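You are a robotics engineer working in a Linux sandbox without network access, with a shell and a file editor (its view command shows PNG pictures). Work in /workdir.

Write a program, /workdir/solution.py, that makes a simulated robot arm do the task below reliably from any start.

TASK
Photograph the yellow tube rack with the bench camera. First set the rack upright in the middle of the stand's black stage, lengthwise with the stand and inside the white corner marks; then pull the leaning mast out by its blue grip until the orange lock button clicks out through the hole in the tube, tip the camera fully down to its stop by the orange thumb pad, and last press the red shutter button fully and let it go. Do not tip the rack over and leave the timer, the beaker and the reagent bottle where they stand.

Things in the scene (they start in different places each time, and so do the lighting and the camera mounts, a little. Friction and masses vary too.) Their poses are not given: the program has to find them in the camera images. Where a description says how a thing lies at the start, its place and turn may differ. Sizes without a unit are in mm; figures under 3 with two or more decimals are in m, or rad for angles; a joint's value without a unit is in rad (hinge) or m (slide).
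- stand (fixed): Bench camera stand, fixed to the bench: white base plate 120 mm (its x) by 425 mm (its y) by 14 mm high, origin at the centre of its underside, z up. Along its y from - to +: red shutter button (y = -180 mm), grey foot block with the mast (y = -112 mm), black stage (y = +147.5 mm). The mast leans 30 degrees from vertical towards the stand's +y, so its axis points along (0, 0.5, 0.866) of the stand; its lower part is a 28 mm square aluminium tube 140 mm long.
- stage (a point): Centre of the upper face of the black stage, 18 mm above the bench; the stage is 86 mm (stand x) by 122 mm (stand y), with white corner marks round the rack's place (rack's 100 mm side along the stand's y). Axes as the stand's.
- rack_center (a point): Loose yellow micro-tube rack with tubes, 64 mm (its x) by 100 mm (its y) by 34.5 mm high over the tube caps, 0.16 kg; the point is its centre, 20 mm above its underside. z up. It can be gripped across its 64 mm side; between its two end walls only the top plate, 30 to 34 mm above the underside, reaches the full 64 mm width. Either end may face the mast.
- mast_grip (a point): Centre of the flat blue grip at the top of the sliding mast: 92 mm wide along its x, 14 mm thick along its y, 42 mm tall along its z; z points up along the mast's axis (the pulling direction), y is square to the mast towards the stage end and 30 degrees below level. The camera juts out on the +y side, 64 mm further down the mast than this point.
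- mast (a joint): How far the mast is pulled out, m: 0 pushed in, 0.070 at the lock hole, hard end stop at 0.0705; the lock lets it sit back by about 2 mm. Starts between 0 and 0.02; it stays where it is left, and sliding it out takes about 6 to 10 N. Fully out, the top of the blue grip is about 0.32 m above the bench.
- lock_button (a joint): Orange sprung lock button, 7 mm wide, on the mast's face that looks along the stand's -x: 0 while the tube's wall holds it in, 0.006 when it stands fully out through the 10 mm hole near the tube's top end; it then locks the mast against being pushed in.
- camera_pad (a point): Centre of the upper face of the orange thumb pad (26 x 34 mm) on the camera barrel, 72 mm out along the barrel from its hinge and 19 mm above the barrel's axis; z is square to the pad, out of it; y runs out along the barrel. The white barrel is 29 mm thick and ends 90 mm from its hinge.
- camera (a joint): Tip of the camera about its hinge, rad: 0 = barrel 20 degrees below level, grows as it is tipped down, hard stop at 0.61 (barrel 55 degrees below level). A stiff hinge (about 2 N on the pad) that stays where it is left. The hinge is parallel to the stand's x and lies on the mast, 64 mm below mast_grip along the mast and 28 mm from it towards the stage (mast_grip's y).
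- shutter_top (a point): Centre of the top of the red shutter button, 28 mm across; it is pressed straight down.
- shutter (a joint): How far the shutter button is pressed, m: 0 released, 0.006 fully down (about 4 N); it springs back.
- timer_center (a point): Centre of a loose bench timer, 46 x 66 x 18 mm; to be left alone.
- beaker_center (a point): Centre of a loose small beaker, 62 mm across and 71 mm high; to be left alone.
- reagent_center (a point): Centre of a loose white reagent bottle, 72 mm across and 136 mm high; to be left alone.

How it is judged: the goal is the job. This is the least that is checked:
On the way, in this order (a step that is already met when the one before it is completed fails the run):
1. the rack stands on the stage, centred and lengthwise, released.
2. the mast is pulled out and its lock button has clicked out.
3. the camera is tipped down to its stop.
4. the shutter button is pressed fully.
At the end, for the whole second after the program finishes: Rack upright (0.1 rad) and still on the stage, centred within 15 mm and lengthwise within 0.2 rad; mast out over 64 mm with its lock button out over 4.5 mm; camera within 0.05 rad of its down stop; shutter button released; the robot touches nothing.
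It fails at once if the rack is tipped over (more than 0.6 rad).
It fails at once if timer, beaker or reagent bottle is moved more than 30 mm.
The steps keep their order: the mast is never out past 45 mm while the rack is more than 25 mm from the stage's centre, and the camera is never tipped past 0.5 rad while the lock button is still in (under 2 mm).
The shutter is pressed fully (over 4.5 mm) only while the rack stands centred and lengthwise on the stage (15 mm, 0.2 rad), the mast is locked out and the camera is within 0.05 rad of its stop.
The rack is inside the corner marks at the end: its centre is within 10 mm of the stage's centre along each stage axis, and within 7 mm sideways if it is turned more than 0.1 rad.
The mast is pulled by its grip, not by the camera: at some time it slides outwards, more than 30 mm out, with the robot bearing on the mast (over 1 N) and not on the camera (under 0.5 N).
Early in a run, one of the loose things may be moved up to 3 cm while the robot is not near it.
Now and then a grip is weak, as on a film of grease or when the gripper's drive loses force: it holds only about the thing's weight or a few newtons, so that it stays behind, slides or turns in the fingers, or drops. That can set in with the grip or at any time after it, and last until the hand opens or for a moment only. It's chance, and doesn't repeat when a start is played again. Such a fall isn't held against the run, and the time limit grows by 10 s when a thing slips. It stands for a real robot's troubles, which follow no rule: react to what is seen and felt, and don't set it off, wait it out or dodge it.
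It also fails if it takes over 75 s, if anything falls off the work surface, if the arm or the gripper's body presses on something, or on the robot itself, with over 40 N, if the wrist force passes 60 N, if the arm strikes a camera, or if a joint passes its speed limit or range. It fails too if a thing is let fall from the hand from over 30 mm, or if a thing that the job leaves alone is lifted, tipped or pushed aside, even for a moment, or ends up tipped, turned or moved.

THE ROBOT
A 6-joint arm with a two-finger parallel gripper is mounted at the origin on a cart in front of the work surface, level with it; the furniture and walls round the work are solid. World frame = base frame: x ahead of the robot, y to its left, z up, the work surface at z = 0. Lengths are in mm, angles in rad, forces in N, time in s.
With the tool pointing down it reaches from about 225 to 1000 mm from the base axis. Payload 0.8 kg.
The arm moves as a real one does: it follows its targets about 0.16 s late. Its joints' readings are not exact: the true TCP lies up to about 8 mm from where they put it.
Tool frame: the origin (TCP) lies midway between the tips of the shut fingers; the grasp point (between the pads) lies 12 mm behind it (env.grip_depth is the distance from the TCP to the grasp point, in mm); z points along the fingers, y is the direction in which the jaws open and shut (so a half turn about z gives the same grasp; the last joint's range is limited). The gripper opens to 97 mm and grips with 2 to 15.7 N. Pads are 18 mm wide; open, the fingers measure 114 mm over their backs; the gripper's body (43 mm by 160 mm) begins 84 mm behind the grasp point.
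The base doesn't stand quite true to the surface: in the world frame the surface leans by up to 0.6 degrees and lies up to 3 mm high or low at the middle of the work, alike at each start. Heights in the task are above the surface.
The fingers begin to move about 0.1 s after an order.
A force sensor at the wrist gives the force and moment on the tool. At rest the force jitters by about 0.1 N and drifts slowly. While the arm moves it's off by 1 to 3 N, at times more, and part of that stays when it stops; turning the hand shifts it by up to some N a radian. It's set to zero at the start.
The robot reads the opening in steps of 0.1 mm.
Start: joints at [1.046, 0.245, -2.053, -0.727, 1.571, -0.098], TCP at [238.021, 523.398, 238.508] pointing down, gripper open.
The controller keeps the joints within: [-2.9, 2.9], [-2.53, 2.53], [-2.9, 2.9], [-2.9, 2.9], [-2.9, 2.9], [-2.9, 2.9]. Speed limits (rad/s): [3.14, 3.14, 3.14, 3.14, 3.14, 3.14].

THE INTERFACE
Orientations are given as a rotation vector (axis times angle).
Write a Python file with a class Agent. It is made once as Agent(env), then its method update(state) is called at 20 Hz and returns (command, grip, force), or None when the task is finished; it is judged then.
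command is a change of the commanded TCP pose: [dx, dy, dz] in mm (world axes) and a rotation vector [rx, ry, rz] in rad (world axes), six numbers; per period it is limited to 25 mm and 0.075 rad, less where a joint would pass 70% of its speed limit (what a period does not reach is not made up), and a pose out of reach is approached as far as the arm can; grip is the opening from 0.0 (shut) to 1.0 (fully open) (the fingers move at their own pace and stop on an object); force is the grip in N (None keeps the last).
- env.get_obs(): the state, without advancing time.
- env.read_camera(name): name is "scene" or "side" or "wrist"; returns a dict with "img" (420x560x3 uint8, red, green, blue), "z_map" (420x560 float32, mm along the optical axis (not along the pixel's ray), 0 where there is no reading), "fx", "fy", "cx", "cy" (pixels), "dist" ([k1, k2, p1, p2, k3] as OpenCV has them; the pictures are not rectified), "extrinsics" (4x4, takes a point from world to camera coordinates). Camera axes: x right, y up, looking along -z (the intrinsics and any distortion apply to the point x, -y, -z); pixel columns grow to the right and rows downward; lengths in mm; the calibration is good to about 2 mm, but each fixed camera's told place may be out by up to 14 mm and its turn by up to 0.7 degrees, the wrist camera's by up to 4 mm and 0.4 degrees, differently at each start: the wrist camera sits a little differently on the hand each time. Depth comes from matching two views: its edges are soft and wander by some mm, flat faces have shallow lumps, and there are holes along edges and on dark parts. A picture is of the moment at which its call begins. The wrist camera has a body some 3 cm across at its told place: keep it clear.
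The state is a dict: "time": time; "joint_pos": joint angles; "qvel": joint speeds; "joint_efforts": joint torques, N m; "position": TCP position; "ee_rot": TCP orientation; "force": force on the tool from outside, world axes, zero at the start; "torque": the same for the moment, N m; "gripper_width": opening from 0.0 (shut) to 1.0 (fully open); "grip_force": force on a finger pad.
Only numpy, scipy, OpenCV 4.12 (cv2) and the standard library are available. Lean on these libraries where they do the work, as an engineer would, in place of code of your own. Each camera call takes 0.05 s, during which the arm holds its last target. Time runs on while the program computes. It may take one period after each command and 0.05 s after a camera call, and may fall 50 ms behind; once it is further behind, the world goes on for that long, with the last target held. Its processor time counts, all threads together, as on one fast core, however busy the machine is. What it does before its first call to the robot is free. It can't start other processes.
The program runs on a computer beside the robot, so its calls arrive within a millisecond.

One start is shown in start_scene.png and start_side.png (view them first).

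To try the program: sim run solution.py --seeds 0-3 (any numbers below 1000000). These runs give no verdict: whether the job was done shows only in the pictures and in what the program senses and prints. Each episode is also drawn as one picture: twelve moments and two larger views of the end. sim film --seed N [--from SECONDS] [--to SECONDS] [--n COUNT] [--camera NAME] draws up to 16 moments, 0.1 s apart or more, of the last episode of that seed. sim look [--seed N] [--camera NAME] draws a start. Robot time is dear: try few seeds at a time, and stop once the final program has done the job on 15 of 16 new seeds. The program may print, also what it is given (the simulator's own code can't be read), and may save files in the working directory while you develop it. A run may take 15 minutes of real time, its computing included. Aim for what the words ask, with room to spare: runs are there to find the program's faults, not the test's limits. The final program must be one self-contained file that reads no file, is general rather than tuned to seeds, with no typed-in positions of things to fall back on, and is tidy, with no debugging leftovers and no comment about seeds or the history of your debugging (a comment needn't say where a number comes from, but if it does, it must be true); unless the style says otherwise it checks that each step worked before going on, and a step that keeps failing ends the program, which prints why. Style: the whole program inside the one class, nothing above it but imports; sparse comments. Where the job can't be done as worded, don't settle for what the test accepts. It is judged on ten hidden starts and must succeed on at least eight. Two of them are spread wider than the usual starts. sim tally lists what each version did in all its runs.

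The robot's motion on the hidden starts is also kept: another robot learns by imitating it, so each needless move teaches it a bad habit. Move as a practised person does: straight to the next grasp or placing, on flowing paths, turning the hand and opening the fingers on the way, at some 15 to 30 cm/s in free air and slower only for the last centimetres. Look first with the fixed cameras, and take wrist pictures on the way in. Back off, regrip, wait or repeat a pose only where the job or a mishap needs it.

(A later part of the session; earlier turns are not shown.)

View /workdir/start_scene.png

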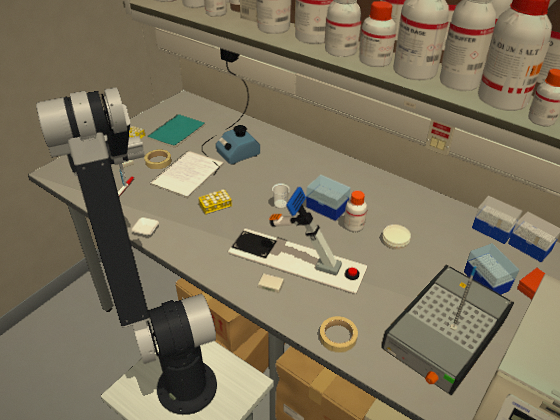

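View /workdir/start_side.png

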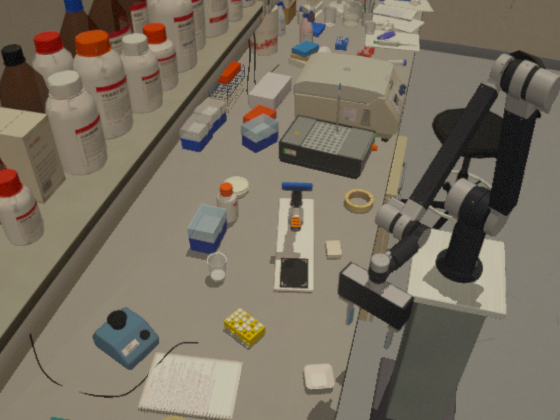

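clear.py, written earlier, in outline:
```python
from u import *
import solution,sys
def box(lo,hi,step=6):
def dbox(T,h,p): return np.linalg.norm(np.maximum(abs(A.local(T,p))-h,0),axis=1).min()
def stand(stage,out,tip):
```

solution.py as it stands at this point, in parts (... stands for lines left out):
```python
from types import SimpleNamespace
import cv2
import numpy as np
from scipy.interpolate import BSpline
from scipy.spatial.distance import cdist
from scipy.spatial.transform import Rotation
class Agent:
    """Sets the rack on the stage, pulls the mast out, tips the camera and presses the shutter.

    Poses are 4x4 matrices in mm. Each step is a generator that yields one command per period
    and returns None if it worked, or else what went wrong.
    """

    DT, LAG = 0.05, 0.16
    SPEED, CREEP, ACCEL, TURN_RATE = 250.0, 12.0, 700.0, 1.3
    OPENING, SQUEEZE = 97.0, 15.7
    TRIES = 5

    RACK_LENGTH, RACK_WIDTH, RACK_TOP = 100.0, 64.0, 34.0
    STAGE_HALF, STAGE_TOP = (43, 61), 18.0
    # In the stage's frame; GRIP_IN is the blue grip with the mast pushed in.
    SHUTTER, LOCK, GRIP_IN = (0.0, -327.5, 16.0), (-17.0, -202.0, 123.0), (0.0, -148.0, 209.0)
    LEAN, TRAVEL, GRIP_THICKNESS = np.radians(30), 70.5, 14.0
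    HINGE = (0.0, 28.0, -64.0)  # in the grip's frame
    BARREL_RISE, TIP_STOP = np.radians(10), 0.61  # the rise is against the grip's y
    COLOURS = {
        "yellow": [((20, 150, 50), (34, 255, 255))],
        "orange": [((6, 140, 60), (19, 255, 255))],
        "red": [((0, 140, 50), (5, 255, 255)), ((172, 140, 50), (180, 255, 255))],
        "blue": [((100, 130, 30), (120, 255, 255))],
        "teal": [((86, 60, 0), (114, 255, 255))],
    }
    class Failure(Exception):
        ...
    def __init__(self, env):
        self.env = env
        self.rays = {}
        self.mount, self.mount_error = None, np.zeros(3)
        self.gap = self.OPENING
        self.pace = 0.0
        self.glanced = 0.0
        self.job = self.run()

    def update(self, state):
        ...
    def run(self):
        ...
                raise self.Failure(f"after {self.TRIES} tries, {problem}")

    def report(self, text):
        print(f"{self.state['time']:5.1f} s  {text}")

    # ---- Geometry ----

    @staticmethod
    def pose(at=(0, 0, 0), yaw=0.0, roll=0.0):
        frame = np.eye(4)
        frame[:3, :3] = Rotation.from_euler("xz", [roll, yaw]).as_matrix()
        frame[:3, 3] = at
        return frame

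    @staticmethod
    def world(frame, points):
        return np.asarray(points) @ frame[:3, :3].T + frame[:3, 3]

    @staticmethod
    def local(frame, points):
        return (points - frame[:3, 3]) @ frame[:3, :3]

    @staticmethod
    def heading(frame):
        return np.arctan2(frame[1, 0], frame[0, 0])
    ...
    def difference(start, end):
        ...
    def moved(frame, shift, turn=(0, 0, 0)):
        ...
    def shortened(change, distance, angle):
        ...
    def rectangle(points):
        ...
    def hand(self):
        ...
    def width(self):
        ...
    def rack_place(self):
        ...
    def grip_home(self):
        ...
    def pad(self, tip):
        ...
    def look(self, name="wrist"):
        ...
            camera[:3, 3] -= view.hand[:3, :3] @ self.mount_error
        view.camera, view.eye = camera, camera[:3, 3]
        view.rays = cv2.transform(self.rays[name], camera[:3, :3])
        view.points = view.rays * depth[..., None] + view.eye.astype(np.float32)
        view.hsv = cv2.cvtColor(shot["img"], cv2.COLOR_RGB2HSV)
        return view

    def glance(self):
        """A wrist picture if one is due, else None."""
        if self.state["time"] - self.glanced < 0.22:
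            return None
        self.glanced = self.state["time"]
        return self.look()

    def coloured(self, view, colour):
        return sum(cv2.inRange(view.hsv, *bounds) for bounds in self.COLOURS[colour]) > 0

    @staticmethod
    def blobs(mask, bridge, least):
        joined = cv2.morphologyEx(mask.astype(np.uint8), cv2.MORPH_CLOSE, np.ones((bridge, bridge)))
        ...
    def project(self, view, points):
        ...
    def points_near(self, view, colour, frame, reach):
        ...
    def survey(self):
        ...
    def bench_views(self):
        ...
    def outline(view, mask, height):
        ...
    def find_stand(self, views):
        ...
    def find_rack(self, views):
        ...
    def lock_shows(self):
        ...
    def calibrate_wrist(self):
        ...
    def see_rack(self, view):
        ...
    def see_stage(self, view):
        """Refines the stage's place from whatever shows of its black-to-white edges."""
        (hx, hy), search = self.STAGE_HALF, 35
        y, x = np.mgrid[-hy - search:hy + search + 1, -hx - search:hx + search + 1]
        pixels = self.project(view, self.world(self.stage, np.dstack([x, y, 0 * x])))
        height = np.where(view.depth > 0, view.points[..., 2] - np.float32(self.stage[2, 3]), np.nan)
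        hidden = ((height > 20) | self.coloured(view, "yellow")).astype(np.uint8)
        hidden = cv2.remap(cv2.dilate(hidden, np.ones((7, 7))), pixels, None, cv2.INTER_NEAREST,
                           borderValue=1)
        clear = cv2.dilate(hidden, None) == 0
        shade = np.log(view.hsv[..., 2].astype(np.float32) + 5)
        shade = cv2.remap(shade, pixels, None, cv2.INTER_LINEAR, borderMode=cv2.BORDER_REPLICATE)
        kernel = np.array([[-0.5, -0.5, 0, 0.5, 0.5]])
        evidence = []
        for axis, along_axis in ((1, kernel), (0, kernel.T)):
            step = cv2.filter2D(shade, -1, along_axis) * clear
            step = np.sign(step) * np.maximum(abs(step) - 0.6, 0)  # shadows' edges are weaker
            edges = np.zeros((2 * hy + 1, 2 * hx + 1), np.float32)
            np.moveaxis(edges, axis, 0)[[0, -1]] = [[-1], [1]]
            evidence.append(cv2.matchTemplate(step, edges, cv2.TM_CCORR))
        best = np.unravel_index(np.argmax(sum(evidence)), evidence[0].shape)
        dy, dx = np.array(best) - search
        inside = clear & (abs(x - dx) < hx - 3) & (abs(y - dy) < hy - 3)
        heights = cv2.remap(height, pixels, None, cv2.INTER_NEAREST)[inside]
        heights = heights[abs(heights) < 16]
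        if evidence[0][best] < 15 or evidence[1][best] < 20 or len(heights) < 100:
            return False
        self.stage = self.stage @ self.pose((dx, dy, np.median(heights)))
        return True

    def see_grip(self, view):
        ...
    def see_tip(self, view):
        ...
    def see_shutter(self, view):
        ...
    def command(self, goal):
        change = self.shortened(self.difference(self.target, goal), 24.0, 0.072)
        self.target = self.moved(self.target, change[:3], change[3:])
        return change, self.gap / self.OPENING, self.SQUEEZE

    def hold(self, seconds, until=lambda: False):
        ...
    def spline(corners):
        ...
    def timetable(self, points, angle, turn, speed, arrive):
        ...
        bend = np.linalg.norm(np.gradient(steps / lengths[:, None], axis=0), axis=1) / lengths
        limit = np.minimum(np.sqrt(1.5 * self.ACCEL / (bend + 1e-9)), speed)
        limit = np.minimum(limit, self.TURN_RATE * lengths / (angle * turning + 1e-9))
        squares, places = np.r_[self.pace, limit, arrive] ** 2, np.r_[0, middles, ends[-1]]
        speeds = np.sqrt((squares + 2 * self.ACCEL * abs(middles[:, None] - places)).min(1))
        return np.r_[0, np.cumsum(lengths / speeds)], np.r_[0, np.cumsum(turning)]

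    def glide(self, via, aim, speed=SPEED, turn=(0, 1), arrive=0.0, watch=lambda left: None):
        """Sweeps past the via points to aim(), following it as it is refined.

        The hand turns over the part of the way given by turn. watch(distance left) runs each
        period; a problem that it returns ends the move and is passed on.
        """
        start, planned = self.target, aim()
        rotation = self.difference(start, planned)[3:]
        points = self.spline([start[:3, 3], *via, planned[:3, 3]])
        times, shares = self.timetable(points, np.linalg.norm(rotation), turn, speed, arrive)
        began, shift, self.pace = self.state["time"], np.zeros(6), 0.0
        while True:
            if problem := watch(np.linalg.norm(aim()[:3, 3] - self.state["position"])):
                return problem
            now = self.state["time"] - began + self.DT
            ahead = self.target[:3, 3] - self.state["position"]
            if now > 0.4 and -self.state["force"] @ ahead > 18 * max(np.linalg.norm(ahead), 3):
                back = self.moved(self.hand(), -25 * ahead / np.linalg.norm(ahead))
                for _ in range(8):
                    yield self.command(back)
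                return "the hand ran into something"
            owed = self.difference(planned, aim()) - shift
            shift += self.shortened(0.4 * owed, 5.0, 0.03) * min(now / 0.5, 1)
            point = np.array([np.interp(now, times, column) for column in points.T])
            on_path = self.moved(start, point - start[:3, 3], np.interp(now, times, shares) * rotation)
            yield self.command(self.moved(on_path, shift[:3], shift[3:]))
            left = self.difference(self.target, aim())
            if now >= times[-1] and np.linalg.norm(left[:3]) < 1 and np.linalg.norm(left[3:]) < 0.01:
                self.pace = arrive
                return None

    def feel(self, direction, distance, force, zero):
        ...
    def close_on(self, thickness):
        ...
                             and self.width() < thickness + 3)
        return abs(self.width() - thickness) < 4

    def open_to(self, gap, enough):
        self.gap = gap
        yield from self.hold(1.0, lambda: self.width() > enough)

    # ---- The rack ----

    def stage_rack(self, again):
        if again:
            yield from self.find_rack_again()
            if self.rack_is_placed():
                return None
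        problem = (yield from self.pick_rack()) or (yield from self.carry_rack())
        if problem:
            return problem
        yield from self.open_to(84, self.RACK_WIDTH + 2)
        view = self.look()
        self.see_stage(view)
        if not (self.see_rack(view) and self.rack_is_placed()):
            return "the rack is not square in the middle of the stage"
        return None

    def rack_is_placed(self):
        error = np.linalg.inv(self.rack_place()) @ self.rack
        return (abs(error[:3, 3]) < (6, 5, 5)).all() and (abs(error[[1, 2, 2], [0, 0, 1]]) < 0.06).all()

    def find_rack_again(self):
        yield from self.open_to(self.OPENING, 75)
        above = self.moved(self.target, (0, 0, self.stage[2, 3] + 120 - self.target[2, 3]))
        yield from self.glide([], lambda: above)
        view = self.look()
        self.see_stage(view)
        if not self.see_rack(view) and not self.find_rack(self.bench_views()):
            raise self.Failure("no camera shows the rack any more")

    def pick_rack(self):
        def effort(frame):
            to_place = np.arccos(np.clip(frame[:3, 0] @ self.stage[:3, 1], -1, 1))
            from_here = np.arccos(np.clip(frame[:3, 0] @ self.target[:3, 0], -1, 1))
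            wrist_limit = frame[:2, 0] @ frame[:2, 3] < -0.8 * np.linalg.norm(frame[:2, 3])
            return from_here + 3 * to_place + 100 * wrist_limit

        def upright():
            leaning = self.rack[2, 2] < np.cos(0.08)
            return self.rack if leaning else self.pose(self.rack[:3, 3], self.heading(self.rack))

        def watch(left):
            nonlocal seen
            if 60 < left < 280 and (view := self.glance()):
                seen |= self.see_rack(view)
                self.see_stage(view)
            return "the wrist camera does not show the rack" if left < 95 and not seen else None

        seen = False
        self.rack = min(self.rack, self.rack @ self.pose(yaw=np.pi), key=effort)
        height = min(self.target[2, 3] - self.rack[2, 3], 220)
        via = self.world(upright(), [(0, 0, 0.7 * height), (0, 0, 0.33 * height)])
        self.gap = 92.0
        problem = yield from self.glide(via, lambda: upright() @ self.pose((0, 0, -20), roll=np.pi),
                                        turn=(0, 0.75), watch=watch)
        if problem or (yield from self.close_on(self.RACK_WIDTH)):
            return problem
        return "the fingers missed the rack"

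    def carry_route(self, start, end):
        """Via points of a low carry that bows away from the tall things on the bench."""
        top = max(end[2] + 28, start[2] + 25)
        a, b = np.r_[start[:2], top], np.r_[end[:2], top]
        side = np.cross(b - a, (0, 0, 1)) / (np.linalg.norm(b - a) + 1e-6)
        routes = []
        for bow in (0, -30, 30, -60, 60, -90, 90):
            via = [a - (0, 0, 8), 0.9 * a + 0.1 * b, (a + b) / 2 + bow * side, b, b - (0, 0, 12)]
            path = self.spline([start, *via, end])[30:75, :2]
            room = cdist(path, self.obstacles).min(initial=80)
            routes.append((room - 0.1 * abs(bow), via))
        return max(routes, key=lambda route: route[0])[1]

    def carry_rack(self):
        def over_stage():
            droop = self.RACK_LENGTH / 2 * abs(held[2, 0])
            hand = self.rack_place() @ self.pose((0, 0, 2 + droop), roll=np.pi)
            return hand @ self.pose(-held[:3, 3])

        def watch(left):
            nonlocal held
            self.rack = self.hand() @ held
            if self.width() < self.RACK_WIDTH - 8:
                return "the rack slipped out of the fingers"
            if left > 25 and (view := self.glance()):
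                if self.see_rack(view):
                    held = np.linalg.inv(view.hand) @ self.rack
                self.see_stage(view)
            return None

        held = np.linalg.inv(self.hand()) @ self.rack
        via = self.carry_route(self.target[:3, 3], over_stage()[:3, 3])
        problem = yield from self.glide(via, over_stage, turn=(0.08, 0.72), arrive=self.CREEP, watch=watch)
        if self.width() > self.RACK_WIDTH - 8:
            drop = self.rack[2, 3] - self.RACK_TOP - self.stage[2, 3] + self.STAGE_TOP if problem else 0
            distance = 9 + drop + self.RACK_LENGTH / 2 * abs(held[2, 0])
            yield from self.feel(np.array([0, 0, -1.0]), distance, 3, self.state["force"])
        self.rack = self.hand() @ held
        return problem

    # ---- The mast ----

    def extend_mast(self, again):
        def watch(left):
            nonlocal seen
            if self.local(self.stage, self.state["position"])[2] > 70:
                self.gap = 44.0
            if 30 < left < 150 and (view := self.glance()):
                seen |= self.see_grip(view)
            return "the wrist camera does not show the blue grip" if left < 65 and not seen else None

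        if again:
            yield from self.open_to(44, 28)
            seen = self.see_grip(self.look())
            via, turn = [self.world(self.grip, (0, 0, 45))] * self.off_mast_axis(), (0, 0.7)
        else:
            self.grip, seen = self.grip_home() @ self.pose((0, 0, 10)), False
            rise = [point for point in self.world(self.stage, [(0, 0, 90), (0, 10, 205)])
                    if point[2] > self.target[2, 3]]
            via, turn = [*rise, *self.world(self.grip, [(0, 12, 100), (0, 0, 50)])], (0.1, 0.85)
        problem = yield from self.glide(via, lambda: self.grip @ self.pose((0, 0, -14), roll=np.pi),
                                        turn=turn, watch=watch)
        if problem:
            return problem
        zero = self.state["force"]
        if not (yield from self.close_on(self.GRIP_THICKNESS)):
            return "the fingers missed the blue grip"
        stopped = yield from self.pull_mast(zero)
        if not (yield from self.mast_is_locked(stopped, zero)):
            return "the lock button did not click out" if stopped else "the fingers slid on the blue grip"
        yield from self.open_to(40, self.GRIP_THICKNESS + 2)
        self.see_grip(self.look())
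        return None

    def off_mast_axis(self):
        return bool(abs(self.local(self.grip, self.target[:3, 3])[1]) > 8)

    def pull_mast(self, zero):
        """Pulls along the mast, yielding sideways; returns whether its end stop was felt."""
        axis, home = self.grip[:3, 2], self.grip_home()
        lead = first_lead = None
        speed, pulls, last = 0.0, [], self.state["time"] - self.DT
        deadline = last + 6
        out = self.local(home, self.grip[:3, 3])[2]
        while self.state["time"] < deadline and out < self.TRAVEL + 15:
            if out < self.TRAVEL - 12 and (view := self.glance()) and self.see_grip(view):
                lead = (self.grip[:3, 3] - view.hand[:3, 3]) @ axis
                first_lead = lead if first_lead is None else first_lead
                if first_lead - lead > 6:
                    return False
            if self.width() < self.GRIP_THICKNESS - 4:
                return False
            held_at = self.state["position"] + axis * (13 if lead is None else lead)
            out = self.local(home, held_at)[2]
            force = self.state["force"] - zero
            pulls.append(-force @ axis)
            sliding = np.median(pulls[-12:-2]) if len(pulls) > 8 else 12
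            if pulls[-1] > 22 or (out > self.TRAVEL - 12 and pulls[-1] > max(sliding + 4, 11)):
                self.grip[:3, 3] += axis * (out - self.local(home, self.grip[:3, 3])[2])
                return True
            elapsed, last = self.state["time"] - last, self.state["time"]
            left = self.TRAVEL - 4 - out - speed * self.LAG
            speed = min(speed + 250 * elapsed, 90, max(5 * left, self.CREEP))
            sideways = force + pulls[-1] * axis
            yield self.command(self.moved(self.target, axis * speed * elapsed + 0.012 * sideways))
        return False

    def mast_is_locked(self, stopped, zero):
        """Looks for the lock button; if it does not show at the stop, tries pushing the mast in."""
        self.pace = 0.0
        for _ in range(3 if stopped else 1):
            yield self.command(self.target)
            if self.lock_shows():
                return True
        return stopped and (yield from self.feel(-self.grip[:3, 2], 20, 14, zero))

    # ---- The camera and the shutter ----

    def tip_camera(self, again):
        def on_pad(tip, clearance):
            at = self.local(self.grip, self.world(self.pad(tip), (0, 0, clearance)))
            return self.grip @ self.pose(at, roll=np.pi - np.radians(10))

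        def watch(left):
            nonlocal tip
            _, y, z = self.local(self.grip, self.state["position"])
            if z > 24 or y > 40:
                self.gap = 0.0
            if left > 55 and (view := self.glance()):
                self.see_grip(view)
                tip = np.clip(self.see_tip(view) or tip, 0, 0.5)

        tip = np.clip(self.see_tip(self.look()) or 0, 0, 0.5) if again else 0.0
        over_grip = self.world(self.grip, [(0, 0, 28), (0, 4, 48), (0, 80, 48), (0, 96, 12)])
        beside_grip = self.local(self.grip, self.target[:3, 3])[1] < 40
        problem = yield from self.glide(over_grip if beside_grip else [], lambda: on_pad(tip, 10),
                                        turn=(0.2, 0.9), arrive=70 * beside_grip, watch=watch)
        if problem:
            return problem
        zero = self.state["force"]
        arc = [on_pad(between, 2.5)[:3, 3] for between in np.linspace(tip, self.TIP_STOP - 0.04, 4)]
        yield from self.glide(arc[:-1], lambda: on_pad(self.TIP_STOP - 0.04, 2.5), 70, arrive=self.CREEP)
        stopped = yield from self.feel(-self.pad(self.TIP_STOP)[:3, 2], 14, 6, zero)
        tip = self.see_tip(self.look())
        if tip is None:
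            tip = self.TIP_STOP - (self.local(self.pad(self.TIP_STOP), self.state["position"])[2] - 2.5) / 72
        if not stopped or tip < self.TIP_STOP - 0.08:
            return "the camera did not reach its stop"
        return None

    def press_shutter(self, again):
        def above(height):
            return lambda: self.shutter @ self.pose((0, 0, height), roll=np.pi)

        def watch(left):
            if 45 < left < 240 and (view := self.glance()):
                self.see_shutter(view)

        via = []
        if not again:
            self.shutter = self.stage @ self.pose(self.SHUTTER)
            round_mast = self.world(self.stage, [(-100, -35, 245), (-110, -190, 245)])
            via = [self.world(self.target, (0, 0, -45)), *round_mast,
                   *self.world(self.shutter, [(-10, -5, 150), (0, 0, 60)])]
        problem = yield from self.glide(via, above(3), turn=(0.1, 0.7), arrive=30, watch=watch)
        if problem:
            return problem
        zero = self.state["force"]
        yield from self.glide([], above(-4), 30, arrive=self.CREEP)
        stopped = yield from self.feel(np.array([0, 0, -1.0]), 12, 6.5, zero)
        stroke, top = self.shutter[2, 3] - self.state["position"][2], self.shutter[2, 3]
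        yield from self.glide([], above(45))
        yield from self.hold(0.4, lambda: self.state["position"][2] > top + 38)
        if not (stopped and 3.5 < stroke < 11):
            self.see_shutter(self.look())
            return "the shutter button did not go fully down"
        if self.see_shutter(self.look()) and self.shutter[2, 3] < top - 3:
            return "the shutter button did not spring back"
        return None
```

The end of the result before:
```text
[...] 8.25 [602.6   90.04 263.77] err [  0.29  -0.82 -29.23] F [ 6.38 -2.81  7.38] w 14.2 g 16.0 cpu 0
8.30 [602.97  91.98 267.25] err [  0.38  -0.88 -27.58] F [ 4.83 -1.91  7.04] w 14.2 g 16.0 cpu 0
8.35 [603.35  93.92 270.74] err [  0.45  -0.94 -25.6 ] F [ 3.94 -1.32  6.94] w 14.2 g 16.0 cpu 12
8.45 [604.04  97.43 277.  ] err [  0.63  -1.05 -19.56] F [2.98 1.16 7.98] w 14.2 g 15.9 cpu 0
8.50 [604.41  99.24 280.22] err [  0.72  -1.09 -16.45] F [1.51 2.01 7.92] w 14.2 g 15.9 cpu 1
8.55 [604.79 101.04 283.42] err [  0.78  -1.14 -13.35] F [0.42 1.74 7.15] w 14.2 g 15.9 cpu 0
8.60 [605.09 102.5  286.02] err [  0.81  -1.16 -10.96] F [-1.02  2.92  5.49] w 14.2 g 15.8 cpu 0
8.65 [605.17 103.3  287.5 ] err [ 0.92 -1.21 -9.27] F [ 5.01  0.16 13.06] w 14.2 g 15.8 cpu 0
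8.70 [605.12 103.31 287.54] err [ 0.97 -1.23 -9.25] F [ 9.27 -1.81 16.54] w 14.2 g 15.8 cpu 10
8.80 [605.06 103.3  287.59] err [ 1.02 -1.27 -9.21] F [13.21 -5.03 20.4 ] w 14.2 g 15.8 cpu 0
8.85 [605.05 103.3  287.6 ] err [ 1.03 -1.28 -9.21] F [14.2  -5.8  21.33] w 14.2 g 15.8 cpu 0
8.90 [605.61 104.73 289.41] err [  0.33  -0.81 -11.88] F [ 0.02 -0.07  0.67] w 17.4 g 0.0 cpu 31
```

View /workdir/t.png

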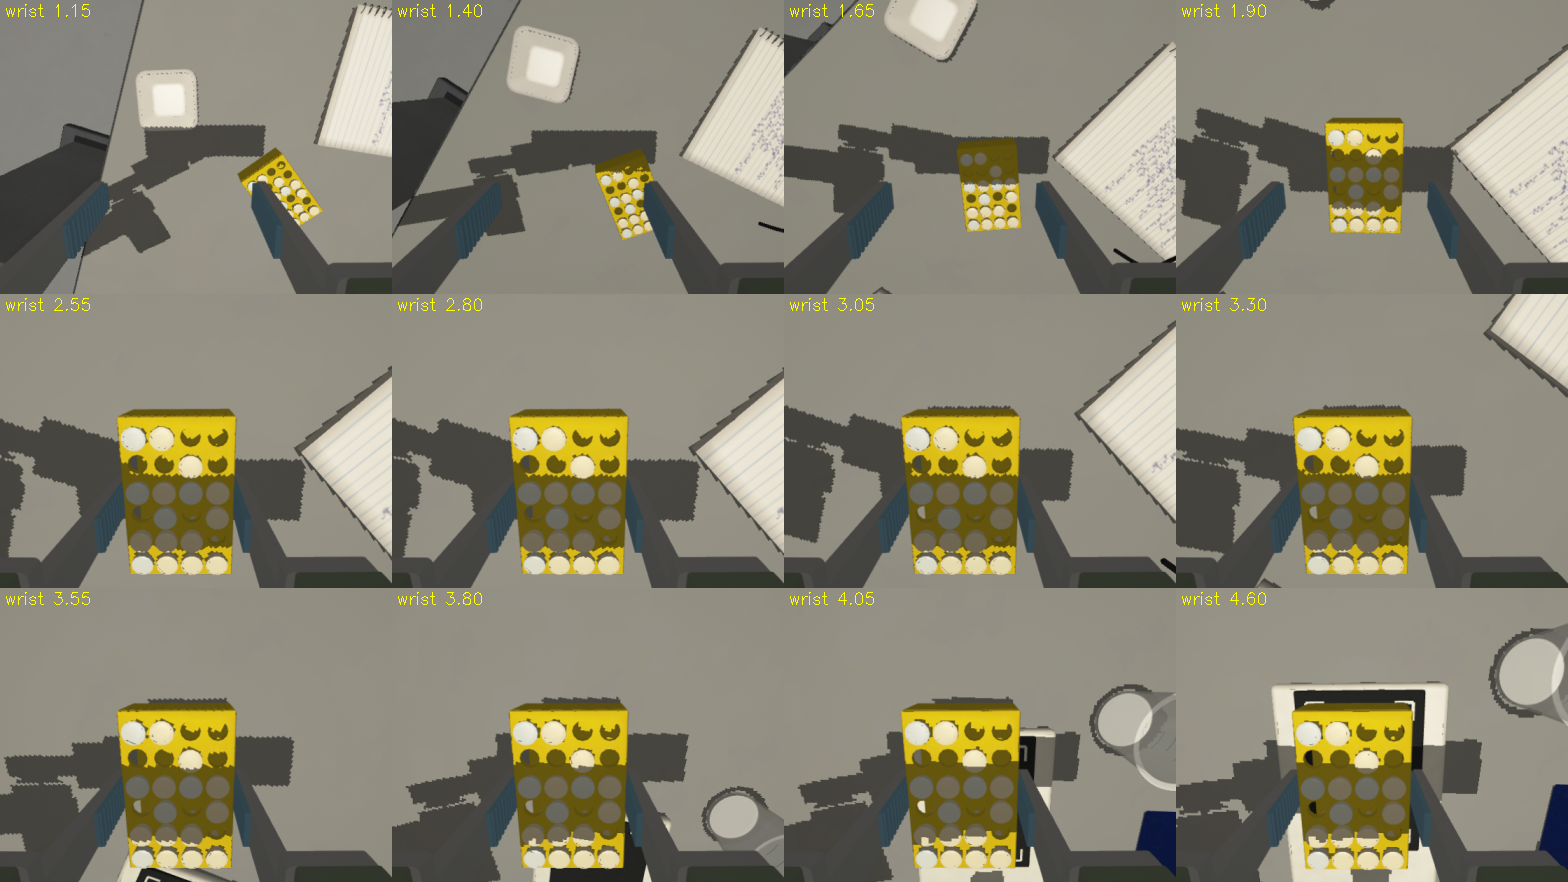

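```bash
cd /workdir; python3 - <<'E'
s=open('solution.py').read()
def rep(a,b):
    global s
    assert s.count(a)==1,(s.count(a),a); s=s.replace(a,b)
def between(a,b,new):
    global s
    i=s.index(a); j=s.index(b,i) if b else len(s); s=s[:i]+new+s[j:]
rep("250.0, 12.0, 700.0, 1.3","250.0, 10.0, 700.0, 1.15")
rep("    DT, LAG = 0.05, 0.16\n","    DT, GLANCE_INTERVAL = 0.05, 0.22\n")
rep("        self.glanced = 0.0\n","")
between("    def glance(self):","    def coloured(","")
rep("if evidence[0][best] < 15 or evidence[1][best] < 20 or","if evidence[0][best] < 12 or evidence[1][best] < 12 or")
between("    @staticmethod\n    def shortened","    @staticmethod\n    def rectangle",'''    @staticmethod
    def shortened(change, distance, angle):
        sizes = np.linalg.norm(change.reshape(2, 3), axis=1)
        return change / np.repeat(np.maximum(sizes / (distance, angle), 1.0), 3)

''')
rep("24.0, 0.072)","22.0, 0.074)")
between("    def glide(","    def feel(",'''    def glide(self, via, aim, speed=SPEED, turn=(0, 1), arrive=0.0, see=None, sight=(0, 0), check=None):
        """Sweeps past the via points to aim(), following it as it is refined.

        The hand turns over the share of the way given by turn. While the distance left is within
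        sight, wrist pictures go to see(view). A problem from check(distance left) ends the move.
        """
        start, planned = self.target, aim()
        rotation = self.difference(start, planned)[3:]
        points = self.spline([start[:3, 3], *via, planned[:3, 3]])
        times, shares = self.timetable(points, np.linalg.norm(rotation), turn, speed, arrive)
        began, shift, self.pace = self.state["time"], np.zeros(6), 0.0
        glanced = -np.inf
        while True:
            now = self.state["time"] - began + self.DT
            left = np.linalg.norm(aim()[:3, 3] - self.state["position"])
            if check and (problem := check(left)):
                return problem
            if now > 0.4 and (yield from self.recoil()):
                return "the hand ran into something"
            glance = sight[0] < left < sight[1] and now - glanced > self.GLANCE_INTERVAL
            if glance:
                # This target is held during the camera call too, so it leads by half a period.
                glanced, now = now, now + self.DT / 2
            owed = self.difference(planned, aim()) - shift
            shift += self.shortened(0.4 * owed, 5.0, 0.03) * min(now / 0.5, 1)
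            point = np.array([np.interp(now, times, column) for column in points.T])
            on_path = self.moved(start, point - start[:3, 3], np.interp(now, times, shares) * rotation)
            yield self.command(self.moved(on_path, shift[:3], shift[3:]))
            if glance:
                see(self.look())
            owed = self.difference(self.target, aim())
            if now >= times[-1] and np.linalg.norm(owed[:3]) < 1 and np.linalg.norm(owed[3:]) < 0.01:
                self.pace = arrive
                return None

    def recoil(self):
        """Backs away if something blocks the move; returns whether it had to."""
        ahead = self.target[:3, 3] - self.state["position"]
        ahead /= max(np.linalg.norm(ahead), 3)
        if -self.state["force"] @ ahead < 18:
            return False
        back = self.moved(self.hand(), -25 * ahead)
        for _ in range(8):
            yield self.command(back)
        return True

''')
between("    # ---- The rack ----",None,'''    # ---- The rack ----

    def stage_rack(self, again):
        if again:
            yield from self.find_rack_again()
            if self.rack_is_placed():
                return None
        if problem := (yield from self.pick_rack()):
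            return problem
        if not again:
            self.stage[2, 3] = self.rack[2, 3] - self.RACK_TOP + self.STAGE_TOP
        if problem := (yield from self.carry_rack()):
            return problem
        yield from self.open_to(84, self.RACK_WIDTH + 2)
        view = self.look()
        self.see_stage(view)
        if not (self.see_rack(view) and self.rack_is_placed()):
            return "the rack is not square in the middle of the stage"
        return None

    def rack_is_placed(self):
        error = np.linalg.inv(self.rack_place()) @ self.rack
        skew = error[[1, 2, 2], [0, 0, 1]]
        return (abs(error[:3, 3]) < (6, 5, 5)).all() and (abs(skew) < 0.06).all()

    def find_rack_again(self):
        yield from self.open_to(self.OPENING, 75)
        above = self.moved(self.target, (0, 0, self.stage[2, 3] + 120 - self.target[2, 3]))
        yield from self.glide([], lambda: above)
        view = self.look()
        self.see_stage(view)
        if not self.see_rack(view) and not self.find_rack(self.bench_views()):
            raise self.Failure("no camera shows the rack any more")

    def pick_rack(self):
        def effort(frame):
            to_place = np.arccos(np.clip(frame[:3, 0] @ self.stage[:3, 1], -1, 1))
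            from_here = np.arccos(np.clip(frame[:3, 0] @ self.target[:3, 0], -1, 1))
            near_wrist_limit = frame[:2, 0] @ frame[:2, 3] < -0.8 * np.linalg.norm(frame[:2, 3])
            return from_here + 3 * to_place + 100 * near_wrist_limit

        def grasp():
            leaning = self.rack[2, 2] < np.cos(0.08)
            rack = self.rack if leaning else self.pose(self.rack[:3, 3], self.heading(self.rack))
            return rack @ self.pose((0, 0, -20), roll=np.pi)

        def see(view):
            nonlocal seen
            seen |= self.see_rack(view)
            self.see_stage(view)

        def check(left):
            return "the wrist camera does not show the rack" if left < 95 and not seen else None

        seen = False
        self.rack = min(self.rack, self.rack @ self.pose(yaw=np.pi), key=effort)
        height = min(self.target[2, 3] - grasp()[2, 3], 240)
        via = self.world(grasp(), [(0, 0, -0.72 * height), (0, 0, -0.38 * height)])
        self.gap = 92.0
        problem = yield from self.glide(via, grasp, turn=(0, 0.8), see=see, sight=(70, 270), check=check)
        if not problem and not (yield from self.close_on(self.RACK_WIDTH)):
            return "the fingers missed the rack"
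        return problem

    def carry_route(self, start, end):
        """Via points of a low carry that keeps away from tall things.

        It comes in a little from the side, so that the rack does not hide the stage's corner.
        """
        top = max(end[2] + 28, start[2] + 25)
        a, b = np.r_[start[:2], top], np.r_[end[:2], top]
        side = np.cross(b - a, (0, 0, 1)) / (np.linalg.norm(b - a) + 1e-6)
        routes = []
        for bow in range(-100, 101, 10):
            middle = 0.35 * a + 0.65 * b + bow * side
            via = [a - (0, 0, 8), 0.9 * a + 0.1 * b, middle, b, b - (0, 0, 12)]
            path = self.spline([start, *via, end])[30:]
            away = np.linalg.norm(path[:, :2] - end[:2], axis=1)
            room = cdist(path[away > 40, :2], self.obstacles).min(initial=80)
            aside = -self.local(self.stage, path[np.argmin(abs(away - 60))])[0]
            view = min(max(aside, -aside - 15), 32) if away[0] > 60 else 0
            routes.append((room + view - 0.15 * abs(bow), via))
        return max(routes, key=lambda route: route[0])[1]

    def carry_rack(self):
        def droop():
            return self.RACK_LENGTH / 2 * abs(held[2, 0])

        def over_stage():
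            return self.rack_place() @ self.pose((0, 0, 2 + droop()), roll=np.pi) @ self.pose(-held[:3, 3])

        def see(view):
            nonlocal held
            if self.see_rack(view):
                held = np.linalg.inv(view.hand) @ self.rack
            self.see_stage(view)

        def check(_left):
            self.rack = self.hand() @ held
            return "the rack slipped out of the fingers" if self.width() < self.RACK_WIDTH - 8 else None

        held = np.linalg.inv(self.hand()) @ self.rack
        via = self.carry_route(self.target[:3, 3], over_stage()[:3, 3])
        problem = yield from self.glide(via, over_stage, turn=(0.08, 0.75), arrive=self.CREEP,
                                        see=see, sight=(25, np.inf), check=check)
        if not check(0):
            underside = self.target[2, 3] - held[2, 3] - self.RACK_TOP
            floor = self.stage[2, 3] - (self.STAGE_TOP if problem else 0)
            yield from self.feel(np.array([0, 0, -1.0]), underside - floor + 6, 3, self.state["force"])
            self.rack = self.hand() @ held
        return problem

    # ---- The mast ----

    def extend_mast(self, again):
        def grasp():
            return self.grip @ self.pose((0, 0, -14), roll=np.pi)

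        def see(view):
            nonlocal seen
            seen |= self.see_grip(view)

        def check(left):
            if self.local(self.stage, self.state["position"])[2] > 70:
                self.gap = 44.0
            return "the wrist camera does not show the blue grip" if left < 55 and not seen else None

        if again:
            yield from self.open_to(44, 28)
            seen = self.see_grip(self.look())
            via = [self.world(grasp(), (0, 0, 0.7 * self.local(grasp(), self.target[:3, 3])[2]))]
        else:
            self.grip, seen = self.grip_home() @ self.pose((0, 0, 10)), False
            rise = self.world(self.stage, [(0, 0, 90), (0, 10, 205)])
            via = [*rise[rise[:, 2] > self.target[2, 3]], *self.world(self.grip, [(0, 12, 100), (0, 0, 50)])]
        problem = yield from self.glide(via, grasp, turn=(0.08, 0.88), see=see, sight=(40, 140), check=check)
        if problem:
            return problem
        zero = self.state["force"]
        if not (yield from self.close_on(self.GRIP_THICKNESS)):
            return "the fingers missed the blue grip"
        stopped = yield from self.pull_mast(zero)
        if not (yield from self.mast_is_locked(stopped, zero)):
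            return "the lock button did not click out" if stopped else "the pull ended short of the stop"
        yield from self.open_to(40, self.GRIP_THICKNESS + 2)
        return None

    def pull_mast(self, zero):
        """Pulls along the mast, yielding sideways; returns whether its end stop was felt."""
        axis, home = self.grip[:3, 2], self.grip_home()
        lead = (self.grip[:3, 3] - self.state["position"]) @ axis
        speed, pulls = 0.0, []
        glanced = self.state["time"]
        commanded = glanced - self.DT
        while self.width() > self.GRIP_THICKNESS - 4:
            if self.state["time"] - glanced > self.GLANCE_INTERVAL:
                glanced, view = self.state["time"], self.look()
                if self.see_grip(view) and (self.grip[:3, 3] - view.hand[:3, 3]) @ axis < lead - 7:
                    return False
            left = self.TRAVEL - lead - self.local(home, self.state["position"])[2]
            force = self.state["force"] - zero
            pulls.append(-force @ axis)
            sliding = np.median(pulls[-12:-2]) if len(pulls) > 8 else 12
            if left < 12 and pulls[-1] > max(sliding + 4, 11):
                return True
            if pulls[-1] > 24 or left < -15:
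                return False
            # Under this load the arm stays some 7 mm behind its target.
            coming = max((self.target[:3, 3] - self.state["position"]) @ axis - 7, 0)
            elapsed, commanded = self.state["time"] - commanded, self.state["time"]
            speed = min(speed + 250 * elapsed, 85, max(6 * (left - coming), 15))
            sideways = force + pulls[-1] * axis
            yield self.command(self.moved(self.target, axis * speed * elapsed + 0.02 * sideways))
        return False

    def mast_is_locked(self, stopped, zero):
        """Looks for the lock button; if it does not show at the stop, tries pushing the mast in."""
        for _ in range(3 if stopped else 1):
            yield from self.hold(self.DT)
            if self.lock_shows():
                return True
        return stopped and (yield from self.feel(-self.grip[:3, 2], 20, 14, zero))

    # ---- The camera and the shutter ----

    def tip_camera(self, again):
        def on_pad(angle, clearance):
            at = self.local(self.grip, self.world(self.pad(angle), (0, 0, clearance)))
            return self.grip @ self.pose(at, roll=np.pi - np.radians(10))

        def see(view):
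            nonlocal tip
            self.see_grip(view)
            tip = np.clip(self.see_tip(view) or tip, 0, 0.5)

        def shut_when_clear(_left):
            _, y, z = self.local(self.grip, self.state["position"])
            if z > 24 or y > 40:
                self.gap = 0.0

        tip, via = 0.0, []
        see(self.look())
        if self.local(self.grip, self.target[:3, 3])[1] < 40:
            via = self.world(self.grip, [(0, 0, 28), (0, 4, 48), (0, 80, 48), (0, 96, 12)])
        problem = yield from self.glide(via, lambda: on_pad(tip, 10), turn=(0.2, 0.9), arrive=0 if again else 70,
                                        see=see, sight=(70, 115), check=shut_when_clear)
        if problem:
            return problem
        zero, nearly = self.state["force"], self.TIP_STOP - 0.02
        arc = [on_pad(angle, 2.5)[:3, 3] for angle in np.linspace(tip, nearly, 3, endpoint=False)]
        yield from self.glide(arc, lambda: on_pad(nearly, 2.5), 70, arrive=self.CREEP)
        stop = self.pad(self.TIP_STOP)
        stopped = yield from self.feel(-stop[:3, 2], 14, 6, zero)
        tip = self.see_tip(self.look())
        there = abs(self.local(stop, self.state["position"])[2] - 2.5) < 5 if tip is None else tip > 0.56
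        return None if stopped and there else "the camera did not reach its stop"

    def press_shutter(self, again):
        def above(height):
            return lambda: self.shutter @ self.pose((0, 0, height), roll=np.pi)

        if not again:
            self.shutter = self.stage @ self.pose(self.SHUTTER)
        via = []
        if self.local(self.stage, self.target[:3, 3])[1] > self.GRIP_IN[1]:
            round_mast = self.world(self.stage, [(-110, -35, 250), (-125, -195, 250)])
            via = [self.world(self.target, (0, 0, -45)), *round_mast,
                   *self.world(self.shutter, [(-10, -8, 150), (0, 0, 60)])]
        problem = yield from self.glide(via, above(3), turn=(0.1, 0.7), arrive=30,
                                        see=self.see_shutter, sight=(55, 200))
        if problem:
            return problem
        zero, top = self.state["force"], self.shutter[2, 3]
        yield from self.glide([], above(-5), 30, arrive=self.CREEP)
        stopped = yield from self.feel(np.array([0, 0, -1.0]), 10, 6.5, zero)
        stroke = top - self.state["position"][2]
        yield from self.glide([], above(45))
        yield from self.hold(0.4, lambda: self.state["position"][2] > top + 38)
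        seen = self.see_shutter(self.look())
        if not (stopped and 4.5 < stroke < 11):
            return "the shutter button did not go fully down"
        if seen and self.shutter[2, 3] < top - 3:
            return "the shutter button did not spring back"
        return None
''')
open('solution.py','w').write(s)
E
cat > routes.py <<'E'
from clear import *
import time
ims=[]
for d in starts():
    class E2:
        def get_obs(s): return d['st']
        def read_camera(s,n): return d[n]
    a=A(E2());a.state=d['st'];a.target=a.hand();a.survey()
    im=np.full((400,450,3),255,np.uint8)
    px=lambda p:np.c_[300-a.local(a.stage,p)[:,1]/1.5,200-a.local(a.stage,p)[:,0]/1.5].astype(np.int32)
    for u,v in px(np.c_[a.obstacles,0*a.obstacles[:,0]]): cv2.circle(im,(int(u),int(v)),1,(0,0,255))
    s=a.rack[:3,3]-[0,0,20];e=a.rack_place()[:3,3]-[0,0,16]
    t=time.process_time();via=a.carry_route(s,e);print(len(a.obstacles),time.process_time()-t)
    cv2.polylines(im,[px(a.spline([s,*via,e]))],False,(0,130,0),2);cv2.rectangle(im,(257,160),(449,240),(0,0,0));ims.append(im)
cv2.imwrite('t.png',np.vstack([np.hstack(ims[i:i+4]) for i in(0,4,8)]))
# body clearance over random rack places
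rng=np.random.default_rng(0);a.stage=a.pose((600,150,18));a.obstacles=np.zeros((0,2));worst=[]
for k in range(150):
    p=np.array([rng.uniform(-260,100),rng.uniform(0,400)])
    if p[1]<130 and abs(p[0])<125: continue
    h=rng.uniform(-15,195);S=a.pose((*(p+[600,150]),14),np.radians(h),np.pi);G=a.rack_place()@a.pose((0,0,-16),roll=np.pi)
    pts=a.spline([S[:3,3],*a.carry_route(S[:3,3],G[:3,3]),G[:3,3]]);rot=a.difference(S,G)[3:];a.pace=0
    t,sh=a.timetable(pts,np.linalg.norm(rot),(0.08,0.75),250,10)
    parts=stand(a.stage,20,0)
    c=min(min(clear(a.moved(S,pts[i]-S[:3,3],sh[i]*rot),64,parts).values()) for i in range(0,120,5));worst.append((round(c),p.round().tolist(),round(h),round(t[-1],1)))
print(sorted(worst)[:8])
E
python3 routes.py
```

View /workdir/t.png

```text
826 0.004783863999999971
657 0.003824513000000085
1195 0.005227925000000022
338 0.00273528199999995
1271 0.0052992539999998645
1445 0.005357554000000153
709 0.003695423000000142
532 0.0032843120000001225
1056 0.0047970930000000855
2459 0.009092397000000085
1046 0.004530294000000046
678 0.0039238230000000485
[(22, [-214.0, 29.0], 0, np.float64(2.2)), (30, [-258.0, 129.0], 193, np.float64(2.5)), (30, [-245.0, 7.0], 156, np.float64(1.9)), (30, [-241.0, 162.0], 27, np.float64(2.0)), (30, [-234.0, 7.0], 107, np.float64(1.6)), (30, [-230.0, 141.0], 94, np.float64(1.7)), (30, [-219.0, 163.0], -15, np.float64(2.5)), (30, [-215.0, 115.0], 108, np.float64(1.6))]
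```

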